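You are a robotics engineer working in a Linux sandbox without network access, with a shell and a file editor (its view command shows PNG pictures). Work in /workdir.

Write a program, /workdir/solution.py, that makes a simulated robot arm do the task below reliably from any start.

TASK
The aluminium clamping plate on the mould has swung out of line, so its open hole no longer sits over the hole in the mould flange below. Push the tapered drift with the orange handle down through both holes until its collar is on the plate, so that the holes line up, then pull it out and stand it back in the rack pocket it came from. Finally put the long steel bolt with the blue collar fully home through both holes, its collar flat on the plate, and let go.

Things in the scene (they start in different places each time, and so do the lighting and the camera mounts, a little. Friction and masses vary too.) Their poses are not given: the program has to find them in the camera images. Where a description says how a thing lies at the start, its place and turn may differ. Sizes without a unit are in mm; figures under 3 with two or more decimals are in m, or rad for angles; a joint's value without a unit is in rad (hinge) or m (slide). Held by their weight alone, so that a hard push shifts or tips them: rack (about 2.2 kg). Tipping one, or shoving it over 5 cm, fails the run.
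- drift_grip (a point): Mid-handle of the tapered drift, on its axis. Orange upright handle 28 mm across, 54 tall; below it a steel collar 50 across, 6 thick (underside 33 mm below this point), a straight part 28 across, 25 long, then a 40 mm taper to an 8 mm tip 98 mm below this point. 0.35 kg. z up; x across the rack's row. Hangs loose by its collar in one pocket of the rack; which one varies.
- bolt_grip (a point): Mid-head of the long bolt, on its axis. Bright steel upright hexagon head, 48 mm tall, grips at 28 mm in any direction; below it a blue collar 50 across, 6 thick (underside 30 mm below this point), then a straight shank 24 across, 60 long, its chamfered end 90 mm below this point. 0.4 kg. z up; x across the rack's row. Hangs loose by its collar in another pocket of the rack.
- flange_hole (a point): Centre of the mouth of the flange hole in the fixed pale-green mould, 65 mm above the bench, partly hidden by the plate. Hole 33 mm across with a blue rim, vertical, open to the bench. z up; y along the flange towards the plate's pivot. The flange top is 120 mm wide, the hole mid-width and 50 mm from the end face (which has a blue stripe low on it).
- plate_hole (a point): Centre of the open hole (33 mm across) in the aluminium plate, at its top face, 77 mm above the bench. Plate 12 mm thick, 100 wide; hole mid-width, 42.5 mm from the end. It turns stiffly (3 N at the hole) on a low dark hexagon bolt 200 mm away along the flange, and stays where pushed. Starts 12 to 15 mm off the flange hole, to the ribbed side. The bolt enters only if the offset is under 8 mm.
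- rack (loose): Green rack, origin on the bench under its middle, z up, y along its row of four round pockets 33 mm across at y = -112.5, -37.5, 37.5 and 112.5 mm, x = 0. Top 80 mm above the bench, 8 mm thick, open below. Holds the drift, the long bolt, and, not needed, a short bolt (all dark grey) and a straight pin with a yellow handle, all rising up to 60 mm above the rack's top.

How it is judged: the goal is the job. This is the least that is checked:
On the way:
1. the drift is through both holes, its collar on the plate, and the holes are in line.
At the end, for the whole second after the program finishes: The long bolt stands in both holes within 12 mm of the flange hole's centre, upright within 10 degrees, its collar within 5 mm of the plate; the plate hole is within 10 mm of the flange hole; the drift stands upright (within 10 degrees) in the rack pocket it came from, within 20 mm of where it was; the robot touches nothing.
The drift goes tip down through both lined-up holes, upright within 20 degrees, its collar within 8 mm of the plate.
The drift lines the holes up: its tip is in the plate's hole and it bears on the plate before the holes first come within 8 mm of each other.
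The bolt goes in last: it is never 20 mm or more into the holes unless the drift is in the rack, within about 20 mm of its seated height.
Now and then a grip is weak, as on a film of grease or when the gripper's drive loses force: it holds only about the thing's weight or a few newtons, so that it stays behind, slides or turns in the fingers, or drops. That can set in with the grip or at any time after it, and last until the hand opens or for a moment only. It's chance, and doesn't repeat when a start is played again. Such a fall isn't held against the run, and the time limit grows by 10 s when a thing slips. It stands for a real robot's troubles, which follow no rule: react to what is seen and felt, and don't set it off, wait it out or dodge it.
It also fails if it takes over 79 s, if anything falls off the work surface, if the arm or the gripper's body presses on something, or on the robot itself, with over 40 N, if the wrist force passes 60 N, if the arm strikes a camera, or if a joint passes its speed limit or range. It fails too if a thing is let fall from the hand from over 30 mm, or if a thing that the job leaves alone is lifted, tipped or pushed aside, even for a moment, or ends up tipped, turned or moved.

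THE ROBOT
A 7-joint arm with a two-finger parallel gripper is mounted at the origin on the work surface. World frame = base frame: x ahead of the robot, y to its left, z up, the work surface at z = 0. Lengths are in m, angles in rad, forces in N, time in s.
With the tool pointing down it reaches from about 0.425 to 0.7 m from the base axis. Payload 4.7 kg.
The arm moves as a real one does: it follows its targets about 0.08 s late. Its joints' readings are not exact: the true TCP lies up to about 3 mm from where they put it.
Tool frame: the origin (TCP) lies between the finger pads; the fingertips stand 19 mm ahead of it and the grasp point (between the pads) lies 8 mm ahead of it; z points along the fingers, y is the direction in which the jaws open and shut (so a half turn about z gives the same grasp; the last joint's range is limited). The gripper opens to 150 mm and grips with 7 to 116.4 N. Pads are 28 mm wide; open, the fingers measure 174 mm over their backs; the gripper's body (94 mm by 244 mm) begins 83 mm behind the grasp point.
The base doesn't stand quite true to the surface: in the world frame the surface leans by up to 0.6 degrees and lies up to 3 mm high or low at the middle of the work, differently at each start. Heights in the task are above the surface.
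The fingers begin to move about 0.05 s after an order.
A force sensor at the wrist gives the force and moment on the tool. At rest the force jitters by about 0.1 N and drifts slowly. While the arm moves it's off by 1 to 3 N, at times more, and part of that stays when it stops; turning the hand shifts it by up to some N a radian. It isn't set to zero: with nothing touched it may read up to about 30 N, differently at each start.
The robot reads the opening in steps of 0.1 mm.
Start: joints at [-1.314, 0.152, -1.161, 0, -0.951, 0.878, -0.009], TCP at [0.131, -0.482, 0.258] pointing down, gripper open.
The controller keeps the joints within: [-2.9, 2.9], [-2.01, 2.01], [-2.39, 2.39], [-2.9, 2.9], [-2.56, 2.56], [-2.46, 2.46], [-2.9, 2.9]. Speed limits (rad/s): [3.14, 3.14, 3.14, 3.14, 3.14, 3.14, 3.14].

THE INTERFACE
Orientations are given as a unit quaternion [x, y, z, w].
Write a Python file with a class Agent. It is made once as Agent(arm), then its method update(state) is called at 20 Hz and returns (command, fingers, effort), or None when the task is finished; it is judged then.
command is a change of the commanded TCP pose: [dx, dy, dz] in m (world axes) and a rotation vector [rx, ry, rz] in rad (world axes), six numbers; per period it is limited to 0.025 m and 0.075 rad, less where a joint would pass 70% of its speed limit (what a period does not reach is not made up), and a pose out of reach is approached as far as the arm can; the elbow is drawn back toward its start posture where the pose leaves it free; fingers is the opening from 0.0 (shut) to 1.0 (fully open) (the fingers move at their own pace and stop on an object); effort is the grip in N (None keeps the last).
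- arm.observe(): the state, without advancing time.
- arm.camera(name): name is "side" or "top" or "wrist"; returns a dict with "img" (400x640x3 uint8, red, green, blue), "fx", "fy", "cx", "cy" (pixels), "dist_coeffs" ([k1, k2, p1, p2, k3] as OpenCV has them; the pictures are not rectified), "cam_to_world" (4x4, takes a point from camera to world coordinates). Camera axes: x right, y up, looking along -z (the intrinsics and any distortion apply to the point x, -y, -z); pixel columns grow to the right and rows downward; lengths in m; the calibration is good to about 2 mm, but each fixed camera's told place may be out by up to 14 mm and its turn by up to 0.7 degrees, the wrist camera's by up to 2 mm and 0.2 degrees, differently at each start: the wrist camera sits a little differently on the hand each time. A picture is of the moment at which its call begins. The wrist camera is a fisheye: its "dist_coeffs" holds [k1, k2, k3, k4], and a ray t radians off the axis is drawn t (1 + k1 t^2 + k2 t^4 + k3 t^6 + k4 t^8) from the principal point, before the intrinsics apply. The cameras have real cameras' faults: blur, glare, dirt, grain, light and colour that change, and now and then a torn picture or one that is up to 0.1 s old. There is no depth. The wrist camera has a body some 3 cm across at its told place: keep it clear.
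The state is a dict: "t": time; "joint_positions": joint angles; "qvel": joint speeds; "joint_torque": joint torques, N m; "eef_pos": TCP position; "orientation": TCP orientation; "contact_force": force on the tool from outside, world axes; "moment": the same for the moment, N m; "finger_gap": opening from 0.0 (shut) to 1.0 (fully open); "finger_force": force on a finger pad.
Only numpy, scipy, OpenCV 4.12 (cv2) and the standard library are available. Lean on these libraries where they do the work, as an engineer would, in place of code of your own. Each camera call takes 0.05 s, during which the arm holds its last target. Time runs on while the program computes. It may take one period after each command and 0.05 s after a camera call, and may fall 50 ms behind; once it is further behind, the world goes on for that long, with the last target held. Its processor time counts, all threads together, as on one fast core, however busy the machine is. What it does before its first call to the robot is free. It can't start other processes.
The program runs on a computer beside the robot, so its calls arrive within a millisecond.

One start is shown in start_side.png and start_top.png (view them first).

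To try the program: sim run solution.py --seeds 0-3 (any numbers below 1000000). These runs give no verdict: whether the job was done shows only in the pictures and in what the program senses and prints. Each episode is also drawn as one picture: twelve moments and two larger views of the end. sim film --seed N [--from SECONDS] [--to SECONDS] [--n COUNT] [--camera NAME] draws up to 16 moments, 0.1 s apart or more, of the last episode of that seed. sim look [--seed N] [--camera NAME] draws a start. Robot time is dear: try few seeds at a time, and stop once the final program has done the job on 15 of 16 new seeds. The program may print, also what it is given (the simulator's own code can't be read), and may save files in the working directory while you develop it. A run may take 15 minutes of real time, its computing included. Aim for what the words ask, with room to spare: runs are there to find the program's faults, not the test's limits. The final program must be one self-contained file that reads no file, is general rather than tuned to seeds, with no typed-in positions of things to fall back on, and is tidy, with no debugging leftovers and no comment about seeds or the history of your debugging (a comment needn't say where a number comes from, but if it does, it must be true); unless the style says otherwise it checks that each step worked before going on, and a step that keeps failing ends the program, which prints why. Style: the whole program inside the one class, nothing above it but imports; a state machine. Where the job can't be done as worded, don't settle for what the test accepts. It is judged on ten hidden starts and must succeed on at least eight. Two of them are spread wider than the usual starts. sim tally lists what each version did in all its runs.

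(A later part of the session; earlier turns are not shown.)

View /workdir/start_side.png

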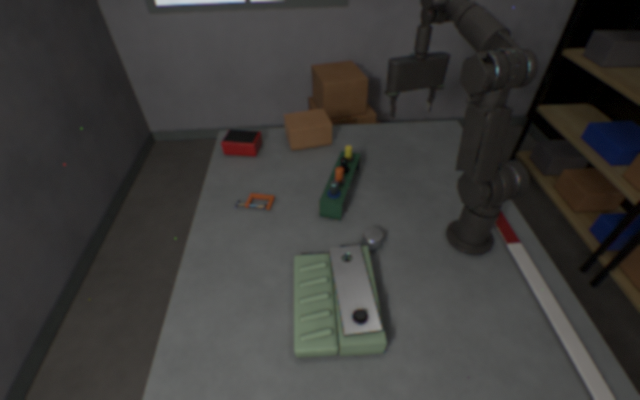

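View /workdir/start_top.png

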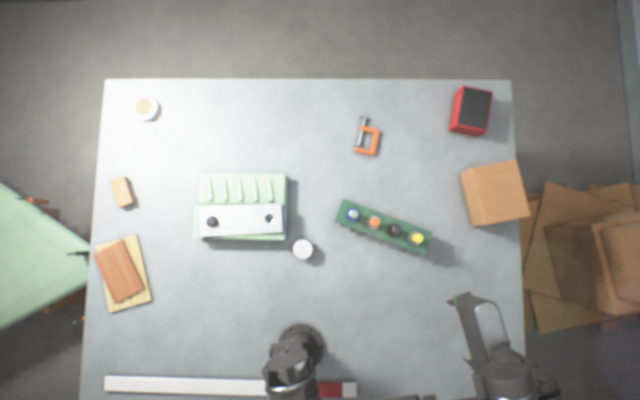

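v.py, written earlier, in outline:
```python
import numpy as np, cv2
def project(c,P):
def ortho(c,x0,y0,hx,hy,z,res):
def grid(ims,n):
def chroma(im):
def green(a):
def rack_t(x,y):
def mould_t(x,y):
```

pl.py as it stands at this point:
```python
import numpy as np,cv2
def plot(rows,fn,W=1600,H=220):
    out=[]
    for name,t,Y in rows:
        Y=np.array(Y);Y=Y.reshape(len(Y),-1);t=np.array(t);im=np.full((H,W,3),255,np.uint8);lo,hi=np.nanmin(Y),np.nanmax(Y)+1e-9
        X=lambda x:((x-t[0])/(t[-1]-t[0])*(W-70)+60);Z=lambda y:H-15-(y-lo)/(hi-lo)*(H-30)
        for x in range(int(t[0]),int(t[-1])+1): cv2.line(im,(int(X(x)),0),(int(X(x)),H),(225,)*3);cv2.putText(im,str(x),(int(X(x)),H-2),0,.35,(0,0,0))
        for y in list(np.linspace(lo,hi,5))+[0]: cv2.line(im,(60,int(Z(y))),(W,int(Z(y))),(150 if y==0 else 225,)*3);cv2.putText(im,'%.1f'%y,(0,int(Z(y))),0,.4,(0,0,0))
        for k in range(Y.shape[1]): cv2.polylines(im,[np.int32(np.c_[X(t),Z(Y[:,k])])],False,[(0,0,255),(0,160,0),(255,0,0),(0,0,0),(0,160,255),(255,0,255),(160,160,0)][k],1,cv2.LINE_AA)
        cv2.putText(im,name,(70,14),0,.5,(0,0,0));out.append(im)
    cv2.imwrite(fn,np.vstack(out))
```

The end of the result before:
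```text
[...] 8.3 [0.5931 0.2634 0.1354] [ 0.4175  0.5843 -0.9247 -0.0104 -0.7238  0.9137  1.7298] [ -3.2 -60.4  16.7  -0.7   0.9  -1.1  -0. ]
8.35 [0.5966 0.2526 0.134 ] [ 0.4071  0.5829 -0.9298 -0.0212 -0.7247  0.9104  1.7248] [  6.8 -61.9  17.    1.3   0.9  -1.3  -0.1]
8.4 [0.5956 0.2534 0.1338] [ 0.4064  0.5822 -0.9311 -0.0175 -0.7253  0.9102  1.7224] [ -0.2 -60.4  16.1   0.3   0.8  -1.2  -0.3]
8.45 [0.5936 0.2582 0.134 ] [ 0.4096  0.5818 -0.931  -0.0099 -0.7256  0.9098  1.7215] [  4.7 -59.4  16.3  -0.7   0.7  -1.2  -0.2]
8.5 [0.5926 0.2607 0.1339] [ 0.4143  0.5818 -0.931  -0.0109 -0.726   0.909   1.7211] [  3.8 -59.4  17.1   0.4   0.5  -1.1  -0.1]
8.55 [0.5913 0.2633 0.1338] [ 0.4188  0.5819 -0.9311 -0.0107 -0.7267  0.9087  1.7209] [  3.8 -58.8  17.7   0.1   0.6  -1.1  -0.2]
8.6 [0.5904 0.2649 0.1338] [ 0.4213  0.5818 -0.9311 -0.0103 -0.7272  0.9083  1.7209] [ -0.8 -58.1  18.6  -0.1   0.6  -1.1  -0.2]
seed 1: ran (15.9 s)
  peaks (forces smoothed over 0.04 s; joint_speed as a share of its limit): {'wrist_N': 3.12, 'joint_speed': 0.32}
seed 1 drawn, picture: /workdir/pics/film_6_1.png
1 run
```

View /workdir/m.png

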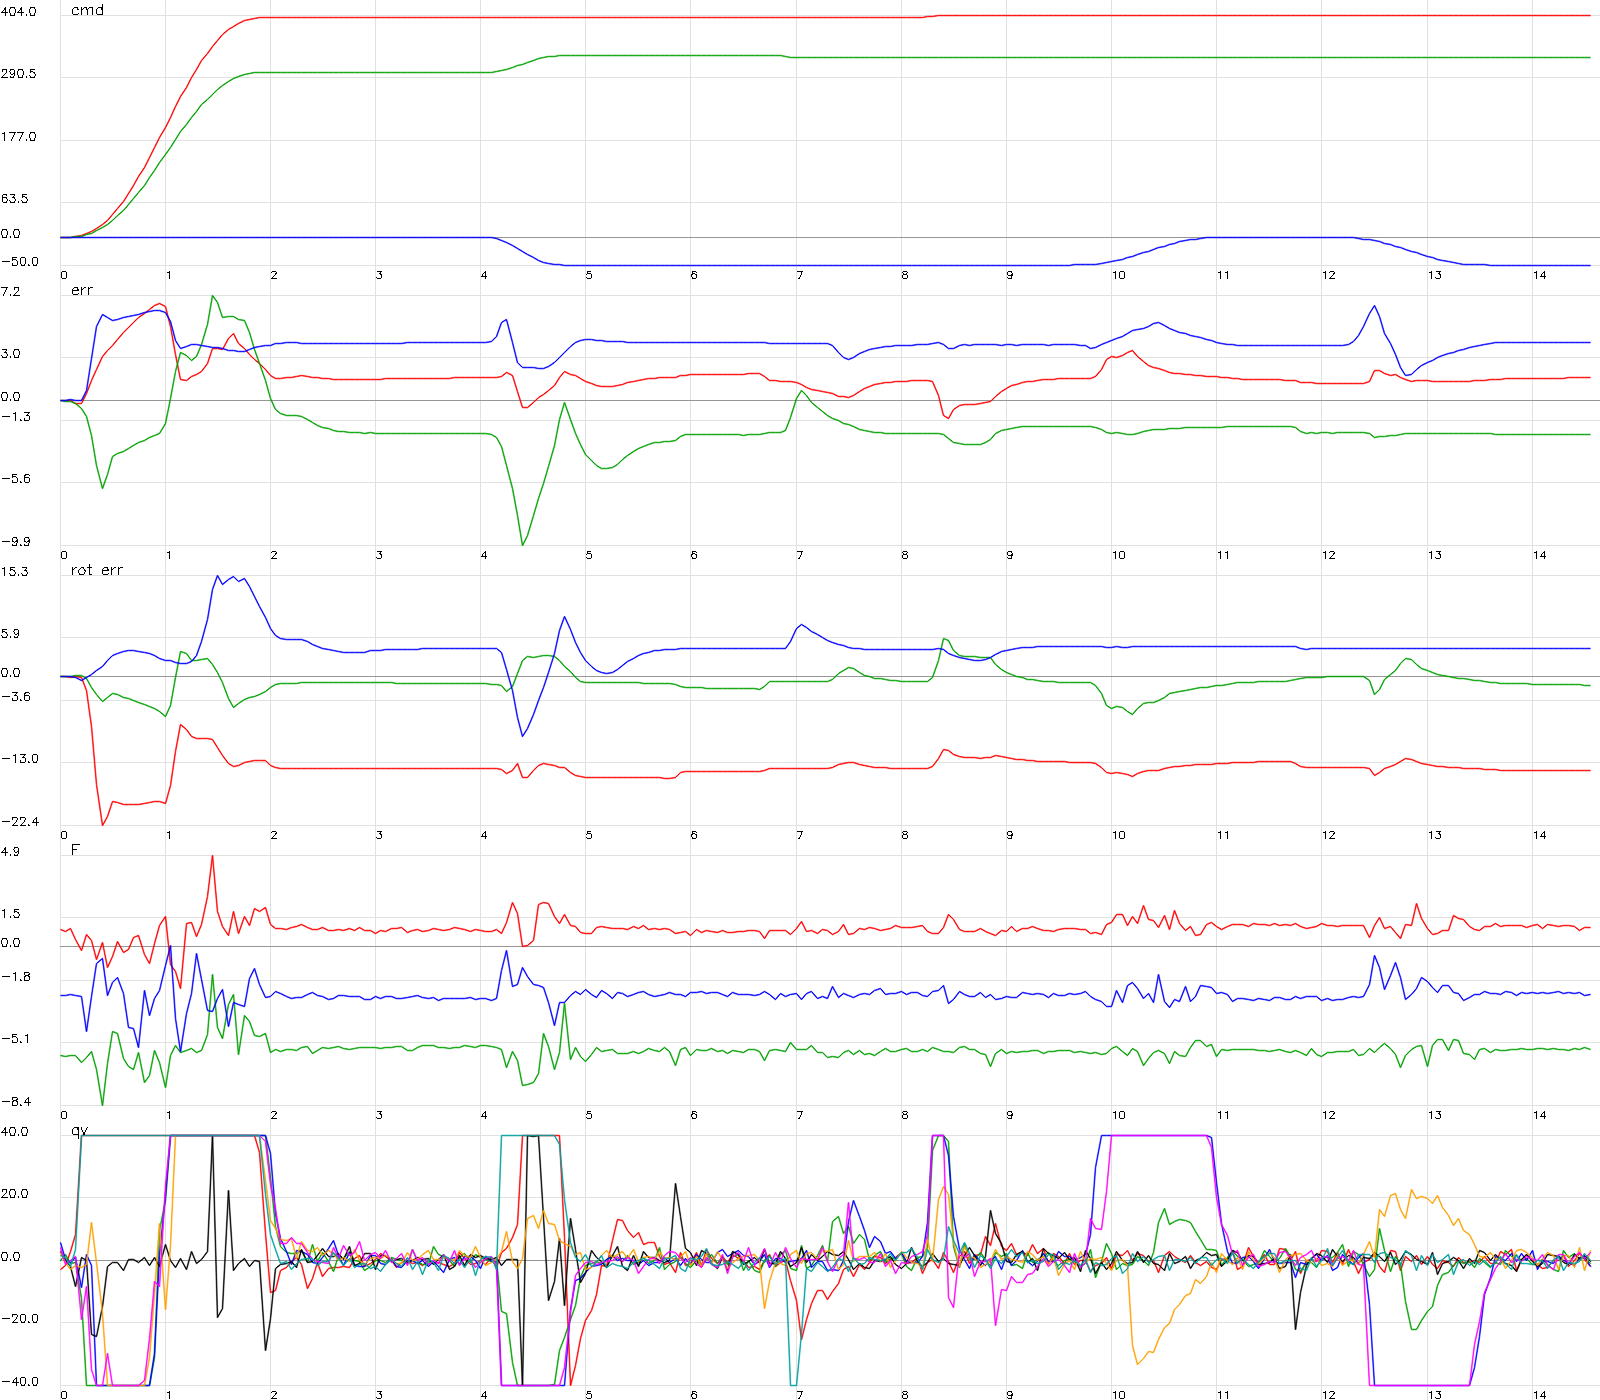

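```bash
cd /workdir; python3 -c "
from v import *
import pickle
o=[]
for k in (0,2):
    rec,log=pickle.load(open(f'd/p1_{k}.pkl','rb'));_,rk,m=rec[2]
    for r in rec[7::2]: o.append(ortho(r[1],m[1],m[2]+.02,.11,.11,.077,.0004)[...,::-1])
a=grid(o,3);o=[]
for k in (0,1,2):
    rec,log=pickle.load(open(f'd/p1_{k}.pkl','rb'));_,rk,m=rec[2]
    o.append(ortho(rec[3][1],rk[1],rk[2],.2,.2,.086,.0004*.2/.11)[:551,:551,::-1])
cv2.imwrite('m.png',np.clip(np.vstack([a,grid(o,3)])*1.3,0,255))
"
```

View /workdir/m.png

```text
[ WARN:0@0.294] global loadsave.cpp:1063 imwrite_ Unsupported depth image for selected encoder is fallbacked to CV_8U.
```

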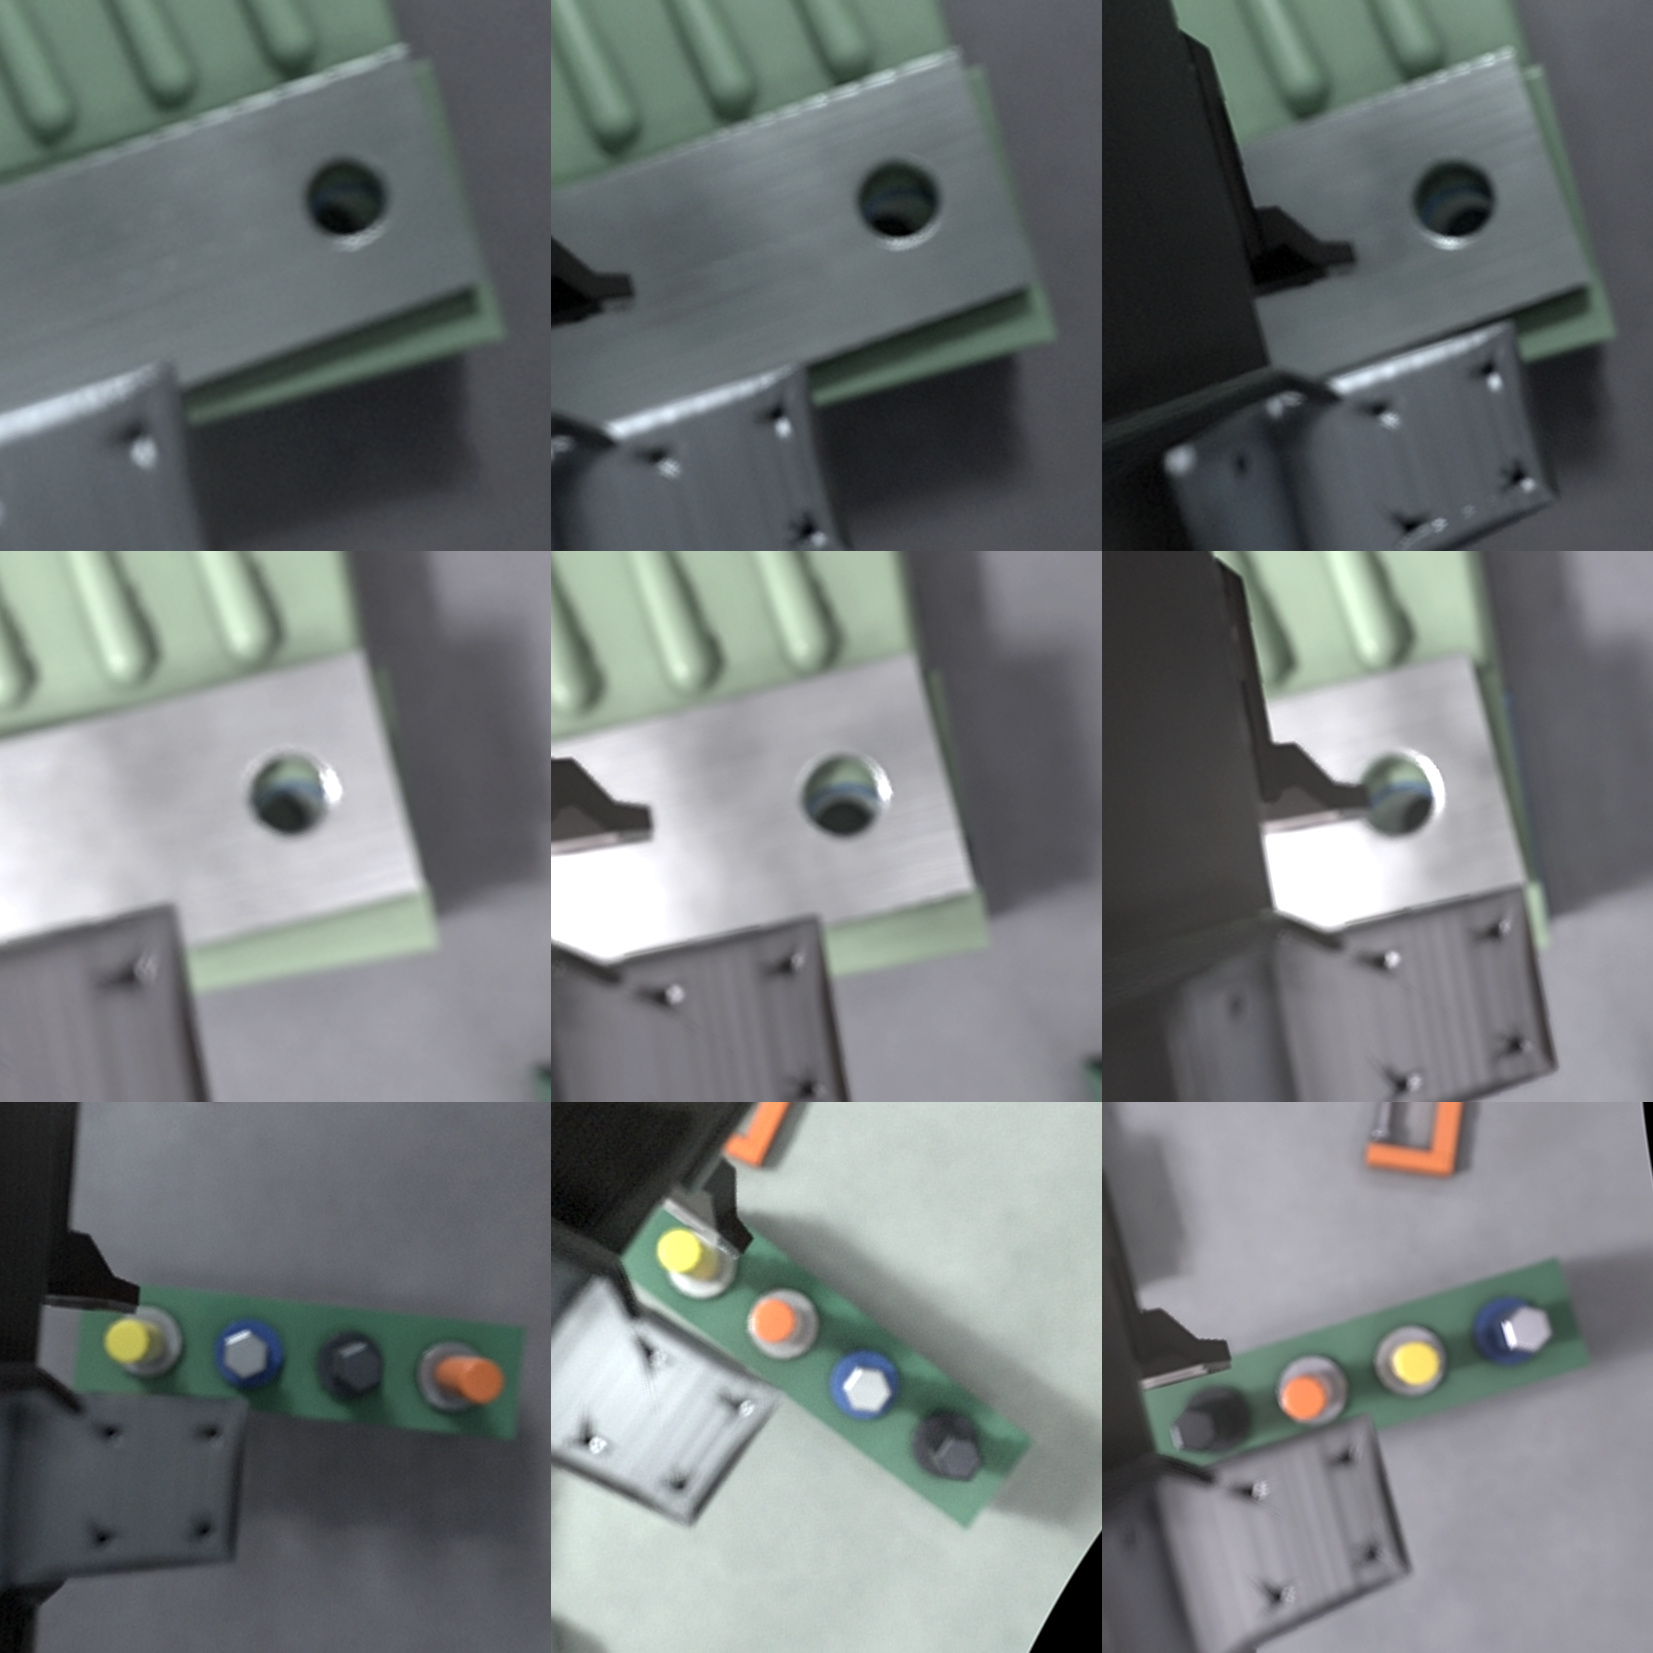

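```bash
cd /workdir; cat > solution.py <<'E'
import cv2
import numpy as np
from scipy.spatial.transform import Rotation


class Agent:
    DT = 0.05
    GAP = 0.150
    FINGERTIP = 0.019
    GRIP = 80.0
    RACK_TOP = 0.080
    PLATE_TOP = 0.077
    COLLAR = 0.006
    POCKETS = (-0.1125, -0.0375, 0.0375, 0.1125)
    OFFSET = 0.0135
    PLAY = 0.0025
    SHANK = {"drift": 0.065, "bolt": 0.060}
    HEAD = {"drift": 0.054, "bolt": 0.048}
    LOOK_Z = 0.19
    CARRY_Z = 0.26
    SURVEY_Z = 0.30
    DOWN = Rotation.from_matrix([[0, 1, 0], [1, 0, 0], [0, 0, -1]])

    def __init__(self, arm):
        cv2.setNumThreads(1)
        self.arm = arm
        self.state, self.steps = "survey", None
        self.obs = None
        self.pos = self.rot = None
        self.opening = 1.0
        self.tool = "drift"
        self.goal = "hole"
        self.seat = {}

    def update(self, state):
        self.obs = state
        while self.state is not None:
            if self.steps is None:
                self.steps = getattr(self, self.state)()
            try:
                return next(self.steps), self.opening, self.GRIP
            except StopIteration as end:
                self.state, self.steps = end.value, None
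        return None

    def fail(self, why):
        print(f"Stopped in {self.state}: {why}")

    def note(self, *a):
        pass

    # states

    def survey(self):
        self.pos, self.rot = self.tcp, Rotation.from_quat(self.obs["orientation"])
        shots = [[self.arm.camera(name)] for name in ("top", "side")]
        self.lens = self.rot.inv().apply(self.arm.camera("wrist")["cam_to_world"][:3, 3] - self.tcp)
        score, self.rack, self.rack_yaw = max((self.find_rack(s, (0.55, 0), (0.45, 0.7)) for s in shots), key=lambda m: m[0])
        self.note("rack", score, self.rack, self.rack_yaw)
        score, self.hole, self.mould_yaw = max((self.find_mould(s, (0.55, 0), (0.5, 0.72)) for s in shots), key=lambda m: m[0])
        self.note("mould", score, self.hole, self.mould_yaw)
        yield np.zeros(6)
        return "measure_mould"

    def measure_mould(self):
        yield from self.view(self.hole + 0.05 * self.along(self.mould_yaw), self.mould_yaw, self.SURVEY_Z, 0.02)
        score, self.hole, self.mould_yaw = self.find_mould(self.snap(), self.hole + 0.1 * self.along(self.mould_yaw), (0.32, 0.32), self.mould_yaw)
        self.note("mould", score, self.hole, self.mould_yaw)
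        swing = self.OFFSET * self.across(self.mould_yaw)
        yield from self.view(self.hole + swing, self.mould_yaw, 0.15)
        score, self.plate = self.find_hole(self.snap(), self.hole + swing)
        self.note("plate", score, self.plate)
        self.hole = self.plate - swing
        yield from self.settle()
        yield from self.move([*self.pos[:2], self.CARRY_Z])
        return "measure_rack"

    def measure_rack(self):
        yield from self.view(self.rack + 0.02 * self.along(self.rack_yaw), self.rack_yaw, self.SURVEY_Z, 0.02)
        shots = self.snap()
        score, self.rack, self.rack_yaw = self.find_rack(shots, self.rack, (0.27, 0.27), self.rack_yaw)
        self.note("rack", score, self.rack, self.rack_yaw)
        pockets = [self.rack + y * self.along(self.rack_yaw) for y in self.POCKETS]
        self.home = {}
        for tool in self.SHANK:
            found = [self.find_tool(shots, tool, p, self.RACK_TOP, 0.012) for p in pockets]
            self.note(tool, found)
            self.home[tool] = max(found, key=lambda m: m[0])[1]
        return "grasp"

    def grasp(self):
        xy, yaw = self.home[self.tool], self.rack_yaw
        self.opening = 1.0
        yield from self.view(xy, yaw, self.LOOK_Z)
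        score, xy = self.find_tool(self.snap(), self.tool, xy, self.RACK_TOP, 0.015)
        self.note("tool", score, xy)
        self.opening = 0.040 / self.GAP
        yield from self.move([*xy, 0.18], yaw)
        yield from self.settle()
        rest = self.RACK_TOP + self.COLLAR + self.FINGERTIP
        yield from self.move([*xy, rest + 0.012], speed=0.12)
        yield from self.wait(0.2)
        self.tare()
        ok = yield from self.press(rest - 0.012, 5.0)
        self.note("touch", ok, self.tcp, self.force)
        yield from self.move(self.pos + [0, 0, 0.001])
        self.opening = 0.0
        for _ in range(12):
            yield self.step(self.pos + self.give(2.0))
        self.note("gripped", self.gap, self.obs["finger_force"], self.tcp, self.force)
        self.home[self.tool] = self.tcp[:2]
        self.seat["rack"] = self.tcp[2]
        self.snap()
        return "lift"

    def lift(self):
        yield from self.move([*self.pos[:2], self.pos[2] + 0.04], speed=0.08)
        yield from self.move([*self.pos[:2], self.CARRY_Z], speed=0.25)
        yield from self.wait(0.2)
        self.note("lifted", self.gap, self.force)
        self.snap()
        if self.gap < 0.02:
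            return self.fail("lost")
        return "insert"

    def insert(self):
        drift_in = self.tool == "drift" and self.goal == "hole"
        if self.goal == "hole":
            xy, yaw = self.hole, self.mould_yaw
            seat = self.seat.get("hole", self.seat["rack"] + self.PLATE_TOP - self.RACK_TOP)
        else:
            xy, yaw, seat = self.home[self.tool], self.rack_yaw, self.seat["rack"]
        entry = xy + (0.0085 * self.across(yaw) if drift_in else 0)
        mouth = seat + self.SHANK[self.tool]
        yield from self.move([*entry, self.CARRY_Z], yaw)
        yield from self.move([*entry, mouth + 0.015], speed=0.2)
        yield from self.settle()
        self.note("hover", self.gap, self.force)
        self.snap()
        if self.gap < 0.02:
            return self.fail("lost")
        self.tare()
        ok = yield from self.press(seat - 0.012, 12.0, seat + 0.012, (xy - entry, mouth, mouth - 0.024))
        self.note("seated", ok, self.tcp - [*xy, seat], self.force)
        self.snap()
        if drift_in:
            self.seat["hole"] = self.tcp[2]
            return "align"
        return "release"

    def align(self):
        way = np.append(-self.across(self.mould_yaw), 0)
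        yield from self.move(self.pos + [0, 0, 0.001])
        for _ in range(40):
            if -self.force @ way > 10:
                break
            yield self.step(self.pos + 0.0003 * way)
        self.note("wall", self.tcp[:2] - self.hole, self.pos - self.tcp, self.force)
        self.hole = (self.tcp - self.PLAY * way)[:2]
        yield from self.move([*self.hole, self.pos[2]])
        yield from self.wait(0.3)
        self.note("centred", self.force)
        self.goal = "rack"
        return "lift"

    def release(self):
        self.opening = 0.06 / self.GAP
        yield from self.wait(0.4)
        yield from self.move([*self.pos[:2], self.LOOK_Z], speed=0.2)
        if self.tool == "drift":
            self.tool, self.goal = "bolt", "hole"
            return "grasp"
        self.opening = 1.0
        yield from self.view(self.hole, self.mould_yaw, self.LOOK_Z)
        score, xy = self.find_tool(self.snap(), "bolt", self.hole, self.PLATE_TOP, 0.015)
        self.note("final", score, xy - self.hole)

    # senses

    @property
    def tcp(self):
        return np.array(self.obs["eef_pos"])

    @property
    def gap(self):
        return self.obs["finger_gap"] * self.GAP

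    @property
    def force(self):
        return self.obs["contact_force"] - self.bias

    def tare(self):
        self.bias = np.array(self.obs["contact_force"])

    # motion

    @staticmethod
    def across(yaw):
        return np.array([np.cos(yaw), np.sin(yaw)])

    @staticmethod
    def along(yaw):
        return np.array([-np.sin(yaw), np.cos(yaw)])

    def facing(self, yaw):
        return Rotation.from_euler("z", yaw) * self.DOWN

    def step(self, pos, rot=None):
        rot = self.rot if rot is None else rot
        command = np.r_[pos - self.pos, (rot * self.rot.inv()).as_rotvec()]
        self.pos, self.rot = np.array(pos, float), rot
        return command

    def wait(self, seconds):
        for _ in range(round(seconds / self.DT)):
            yield np.zeros(6)

    def move(self, pos, yaw=None, speed=0.42):
        start, end = (np.array([np.hypot(p[0], p[1]), np.arctan2(p[1], p[0]), p[2]]) for p in (self.pos, pos))
        length = np.linalg.norm((end - start) * [1, max(start[0], end[0]), 1])
        rot = self.rot
        turn = np.zeros(3) if yaw is None else (self.facing(yaw) * rot.inv()).as_rotvec()
        seconds = np.pi / 2 * max(length / speed, np.linalg.norm(turn) / 1.2, np.sqrt(2 * length / 1.2), 0.1)
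        for u in np.linspace(0, np.pi, int(seconds / self.DT) + 2)[1:]:
            share = (1 - np.cos(u)) / 2
            radius, bearing, z = start + share * (end - start)
            yield self.step(np.append(radius * self.across(bearing), z), Rotation.from_rotvec(share * turn) * rot)

    def rest(self, speed):
        trail = [self.tcp]
        while len(trail) < 4 or (len(trail) < 25 and np.linalg.norm(trail[-1] - trail[-4]) > speed * 3 * self.DT):
            yield np.zeros(6)
            trail.append(self.tcp)

    def settle(self):
        for _ in range(3):
            yield from self.rest(0.002)
            miss = self.pos - self.tcp
            twist = (self.rot * Rotation.from_quat(self.obs["orientation"]).inv()).as_rotvec()
            self.note("settle", miss, twist)
            if np.linalg.norm(miss) < 0.0015 and np.linalg.norm(twist) < 0.006:
                return
            yield np.r_[miss, twist]
            yield from self.wait(0.25)

    def view(self, xy, yaw, z, calm=0.006):
        yield from self.move([*(xy - self.facing(yaw).apply(self.lens)[:2]), z], yaw)
        yield from self.rest(calm)

    def give(self, slack):
        side = self.force * [1, 1, 0]
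        size = np.linalg.norm(side)
        return side / max(size, slack) * np.clip((size - slack) * 0.00006, 0, 0.0008)

    def press(self, floor, firm, slow=np.inf, veer=((0, 0), 1.0, 0.0)):
        shift, top, bottom = veer
        felt = 0
        while self.tcp[2] > floor:
            load = self.force[2]
            felt = felt + 1 if load > 0.7 * firm else 0
            if felt >= 3:
                yield self.step(np.append(self.pos[:2], self.tcp[2]))
                return True
            speed = np.interp(self.pos[2] - slow, (0, 0.01), (0.012, 0.04))
            drop = speed * self.DT * np.clip(1 - load / firm, -1, 1)
            before, after = np.interp((self.pos[2], self.pos[2] - drop), (bottom, top), (1, 0))
            yield self.step(self.pos + np.append(np.multiply(shift, after - before), -drop) + self.give(5.0))
        return False

    # vision

    def snap(self):
        return [self.arm.camera("wrist") for _ in range(3)]

    @staticmethod
    def project(shot, points):
        pose = shot["cam_to_world"]
        x, y, z = np.moveaxis((points - pose[:3, 3]) @ pose[:3, :3] * [1, -1, -1], -1, 0)
        k = shot["dist_coeffs"]
        radius = np.hypot(x, y) + 1e-12
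        if len(k) == 4:
            angle = np.arctan2(radius, z)
            scale = angle * np.polyval([*k[::-1], 1], angle ** 2) / radius
        else:
            scale = np.polyval([k[4], k[1], k[0], 1], (radius / z) ** 2) / z
        return np.stack([shot["fx"] * x * scale + shot["cx"], shot["fy"] * y * scale + shot["cy"]], -1)

    @staticmethod
    def lattice(half, res):
        nx, ny = np.rint(np.broadcast_to(half, 2) / res).astype(int)
        return np.mgrid[-nx:nx + 1, -ny:ny + 1] * res

    def plan(self, shots, centre, half, z, res):
        x, y = self.lattice(half, res)
        points = np.dstack([x + centre[0], y + centre[1], np.full_like(x, z)])
        views = [cv2.remap(s["img"], self.project(s, points).astype(np.float32), None, cv2.INTER_LINEAR) for s in shots]
        image = cv2.GaussianBlur(np.median(views, axis=0).astype(np.float32), (0, 0), 1)
        balance = np.median(np.log(shots[0]["img"][20:240:6, 120:520:6] + 8.0), axis=(0, 1))
        return (np.log(image + 8) - balance).astype(np.float32), points[..., :2]

    @staticmethod
    def tint(image, colour):
        red, green, blue = np.moveaxis(image, -1, 0)
        if colour == "green":
            return green - np.maximum(red, blue)
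        if colour == "blue":
            return blue - np.maximum(red, green)
        return np.minimum(red - green, red - blue)

    def match(self, shots, centre, half, outline, size, yaws, res):
        image, places = self.plan(shots, centre, half, self.PLATE_TOP, res)
        green = np.clip(self.tint(image, "green"), 0, 0.2)
        x, y = self.lattice(size, res)
        best = (-1.0, None, None)
        for yaw in yaws:
            c, s = self.across(yaw)
            shape = cv2.GaussianBlur(outline(c * x + s * y, c * y - s * x).astype(np.float32), (0, 0), 1)
            _, score, _, (col, row) = cv2.minMaxLoc(cv2.matchTemplate(green, shape, cv2.TM_CCOEFF_NORMED))
            if score > best[0]:
                best = (score, places[row + len(x) // 2, col + len(x) // 2], yaw)
        return best

    def find_rack(self, shots, centre, half, yaw=None):
        def outline(x, y):
            collars = np.min([np.hypot(x, y - p) for p in self.POCKETS], axis=0) < 0.025
            return (abs(x) < 0.04) & (abs(y) < 0.1625) & ~collars

        if yaw is None:
            return self.match(shots, centre, half, outline, 0.18, np.radians(np.arange(-90, 90, 5)), 0.006)
        return self.match(shots, centre, half, outline, 0.18, yaw + np.radians(np.arange(-7.5, 8, 1.5)), 0.003)

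    def find_mould(self, shots, centre, half, yaw=None):
        middle = np.array([0.055, 0.105])

        def outline(x, y):
            x, y = x + middle[0], y + middle[1]
            body = (x > -0.06) & (x < 0.17) & (y > -0.05) & (y < np.where(x < 0.06, 0.265, 0.25))
            plate = (abs(x - self.OFFSET * (1 - y / 0.2)) < 0.05) & (y > -0.0425) & (y < 0.24)
            return body & ~plate

        if yaw is None:
            score, xy, yaw = self.match(shots, centre, half, outline, 0.2, np.radians(np.arange(-90, 90, 5)), 0.006)
        else:
            score, xy, yaw = self.match(shots, centre, half, outline, 0.2, yaw + np.radians(np.arange(-7.5, 8, 1.5)), 0.003)
        return score, xy - middle[0] * self.across(yaw) - middle[1] * self.along(yaw), yaw

    def circle(self, feature, places, radius, res, faint):
        gx, gy = (cv2.Sobel(feature, cv2.CV_32F, *d, scale=1e-3 / (8 * res)) for d in ((0, 1), (1, 0)))
        size = np.hypot(gx, gy) + faint
        x, y = self.lattice(radius + 0.003, res)
        r = np.hypot(x, y) + 1e-9
        ring = np.exp(-0.5 * ((r - radius) / 0.0008) ** 2)
        votes = sum(cv2.matchTemplate(g / size, (-ring * d / r / ring.sum()).astype(np.float32), cv2.TM_CCORR)
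                    for g, d in ((gx, x), (gy, y)))
        _, score, _, (col, row) = cv2.minMaxLoc(votes)
        return score, places[row + len(x) // 2, col + len(x) // 2]

    def find_hole(self, shots, near):
        image, places = self.plan(shots, near, 0.045, self.PLATE_TOP, 0.0005)
        return self.circle(-image.mean(axis=2), places, 0.0165, 0.0005, 0.05)

    def find_tool(self, shots, tool, near, level, doubt):
        if tool == "drift":
            colour, radius, z = "orange", 0.014, level + self.COLLAR + self.HEAD[tool]
        else:
            colour, radius, z = "blue", 0.025, level + self.COLLAR
        image, places = self.plan(shots, near, radius + 0.003 + doubt, z, 0.0005)
        return self.circle(np.maximum(self.tint(image, colour), 0.05), places, radius, 0.0005, 0.03)
E
cat > wrap.py <<'E'

import pickle as _pk, time as _tm
np.set_printoptions(precision=4, suppress=True, linewidth=170)
_Base = Agent
class _Arm:
    def __init__(s, arm, owner): s.arm, s.o = arm, owner
    def camera(s, n):
        c = s.arm.camera(n); s.o._rec.append((s.o.state, n, c, s.o.obs)); return c
    def observe(s): return s.arm.observe()
class Agent(_Base):
    def __init__(s, arm):
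        s._rec, s._log, s._notes = [], [], []
        super().__init__(_Arm(arm, s))
    def note(s, *a):
        a = [round(x, 4) if isinstance(x, float) else x for x in a]
        s._notes.append((s.obs['t'], a))
        print('%5.2f' % s.obs['t'], *a)
    def update(s, st):
        try:
            out = super().update(st)
        except Exception:
            import traceback; traceback.print_exc(); print(traceback.format_exc()); out = None
        s._log.append((st, s.state, s.pos.copy(), getattr(s, 'bias', np.zeros(3)).copy()))
        if out is None or (st['t'] > 78 and len(s._log) % 40 == 0):
            _pk.dump((s._rec, s._log, s._notes), open('d/run_SEED.pkl', 'wb'))
        return out
E
cat > go.sh <<'E'
#!/bin/bash
one(){ (cat ${SRC:-solution.py}; sed "s/SEED/$1/" wrap.py; [ -n "$EXTRA" ] && cat $EXTRA) > dev_$1.py; sim run dev_$1.py --seeds $1 > d/out_$1.txt 2>&1; rm dev_$1.py; }
for s in "$@"; do one $s; done
for s in "$@"; do cat d/out_$s.txt; done
E
chmod +x go.sh
cat > tr.py <<'E'
import sys,pickle,numpy as np
from pl import plot
rec,L,N=pickle.load(open(f'd/run_{sys.argv[1]}.pkl','rb'))
a,b=(float(sys.argv[2]),float(sys.argv[3])) if len(sys.argv)>2 else (0,999)
L=[l for l in L if a<=l[0]['t']<=b];t=np.array([l[0]['t'] for l in L]);P=np.array([l[0]['eef_pos'] for l in L]);C=np.array([l[2] for l in L])
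Cd=np.array([np.interp(t-.13,t,C[:,i]) for i in range(3)]).T
plot([('z',t,P[:,2]*1e3),('err',t,np.clip((P-Cd)*1e3,-6,6)),('F',t,[l[0]['contact_force']-l[3] for l in L]),('M',t,[l[0]['moment']*100 for l in L]),('gap/ff',t,[[min(l[0]['finger_gap']*150,60),l[0]['finger_force']] for l in L])],'m.png',H=250)
E
./go.sh 1
```

```text
seed 1: ran (19.85 s)
  peaks (forces smoothed over 0.04 s; joint_speed as a share of its limit): {'wrist_N': 8.37, 'joint_speed': 0.65}
  printed:
     0.00 rack 1.0 [ 0.748 -0.18 ] -1.5708
     0.00 mould 1.0 [ 0.7674 -0.2778] 0.6981
     3.20 mould 0.2121 [ 0.7795 -0.2435] 0.7505
     4.75 plate 0.2797 [ 0.8138 -0.2378]
     5.50 settle [-0.0013  0.0027 -0.0039] [ 0.0127  0.0056 -0.0035]
     6.00 settle [ 0.0001  0.0001 -0.    ] [-0.0001 -0.0002 -0.0002]
     9.90 rack 0.1592 [ 0.673 -0.192] -1.4399
     9.90 drift [(0.0, array([ 0.5495, -0.2187])), (0.0, array([ 0.6238, -0.2089])), (4.972874185048344e-18, array([ 0.7207, -0.1781])), (0.08691570907831192, array([ 0.774 , -0.1893]))]
     9.90 bolt [(0.0, array([ 0.5495, -0.2187])), (0.0, array([ 0.6238, -0.2089])), (0.0, array([ 0.6982, -0.1991])), (0.0, array([ 0.7725, -0.1893]))]
    11.00 tool 0.2849 [ 0.766  -0.2043]
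    12.70 settle [ 0.0945 -0.0077  0.0502] [ 0.0648  0.0287 -0.0308]
    13.60 settle [ 0.0832 -0.0081  0.045 ] [ 0.0385  0.0159 -0.02  ]
    14.45 settle [ 0.0723 -0.0058  0.0391] [ 0.0214  0.0082 -0.011 ]
    15.80 touch False [ 0.7051 -0.2005  0.0829] [0. 0. 0.]
    16.60 gripped 0.0005 0.0 [ 0.7052 -0.1997  0.0849] [-0.1326 -0.1351  0.7505]
    18.40 lifted 0.0005 [ 0.5206 -0.3     0.1785]
    Stopped in lift: lost
seed 1 drawn, picture: /workdir/pics/film_7_1.png
1 run
```

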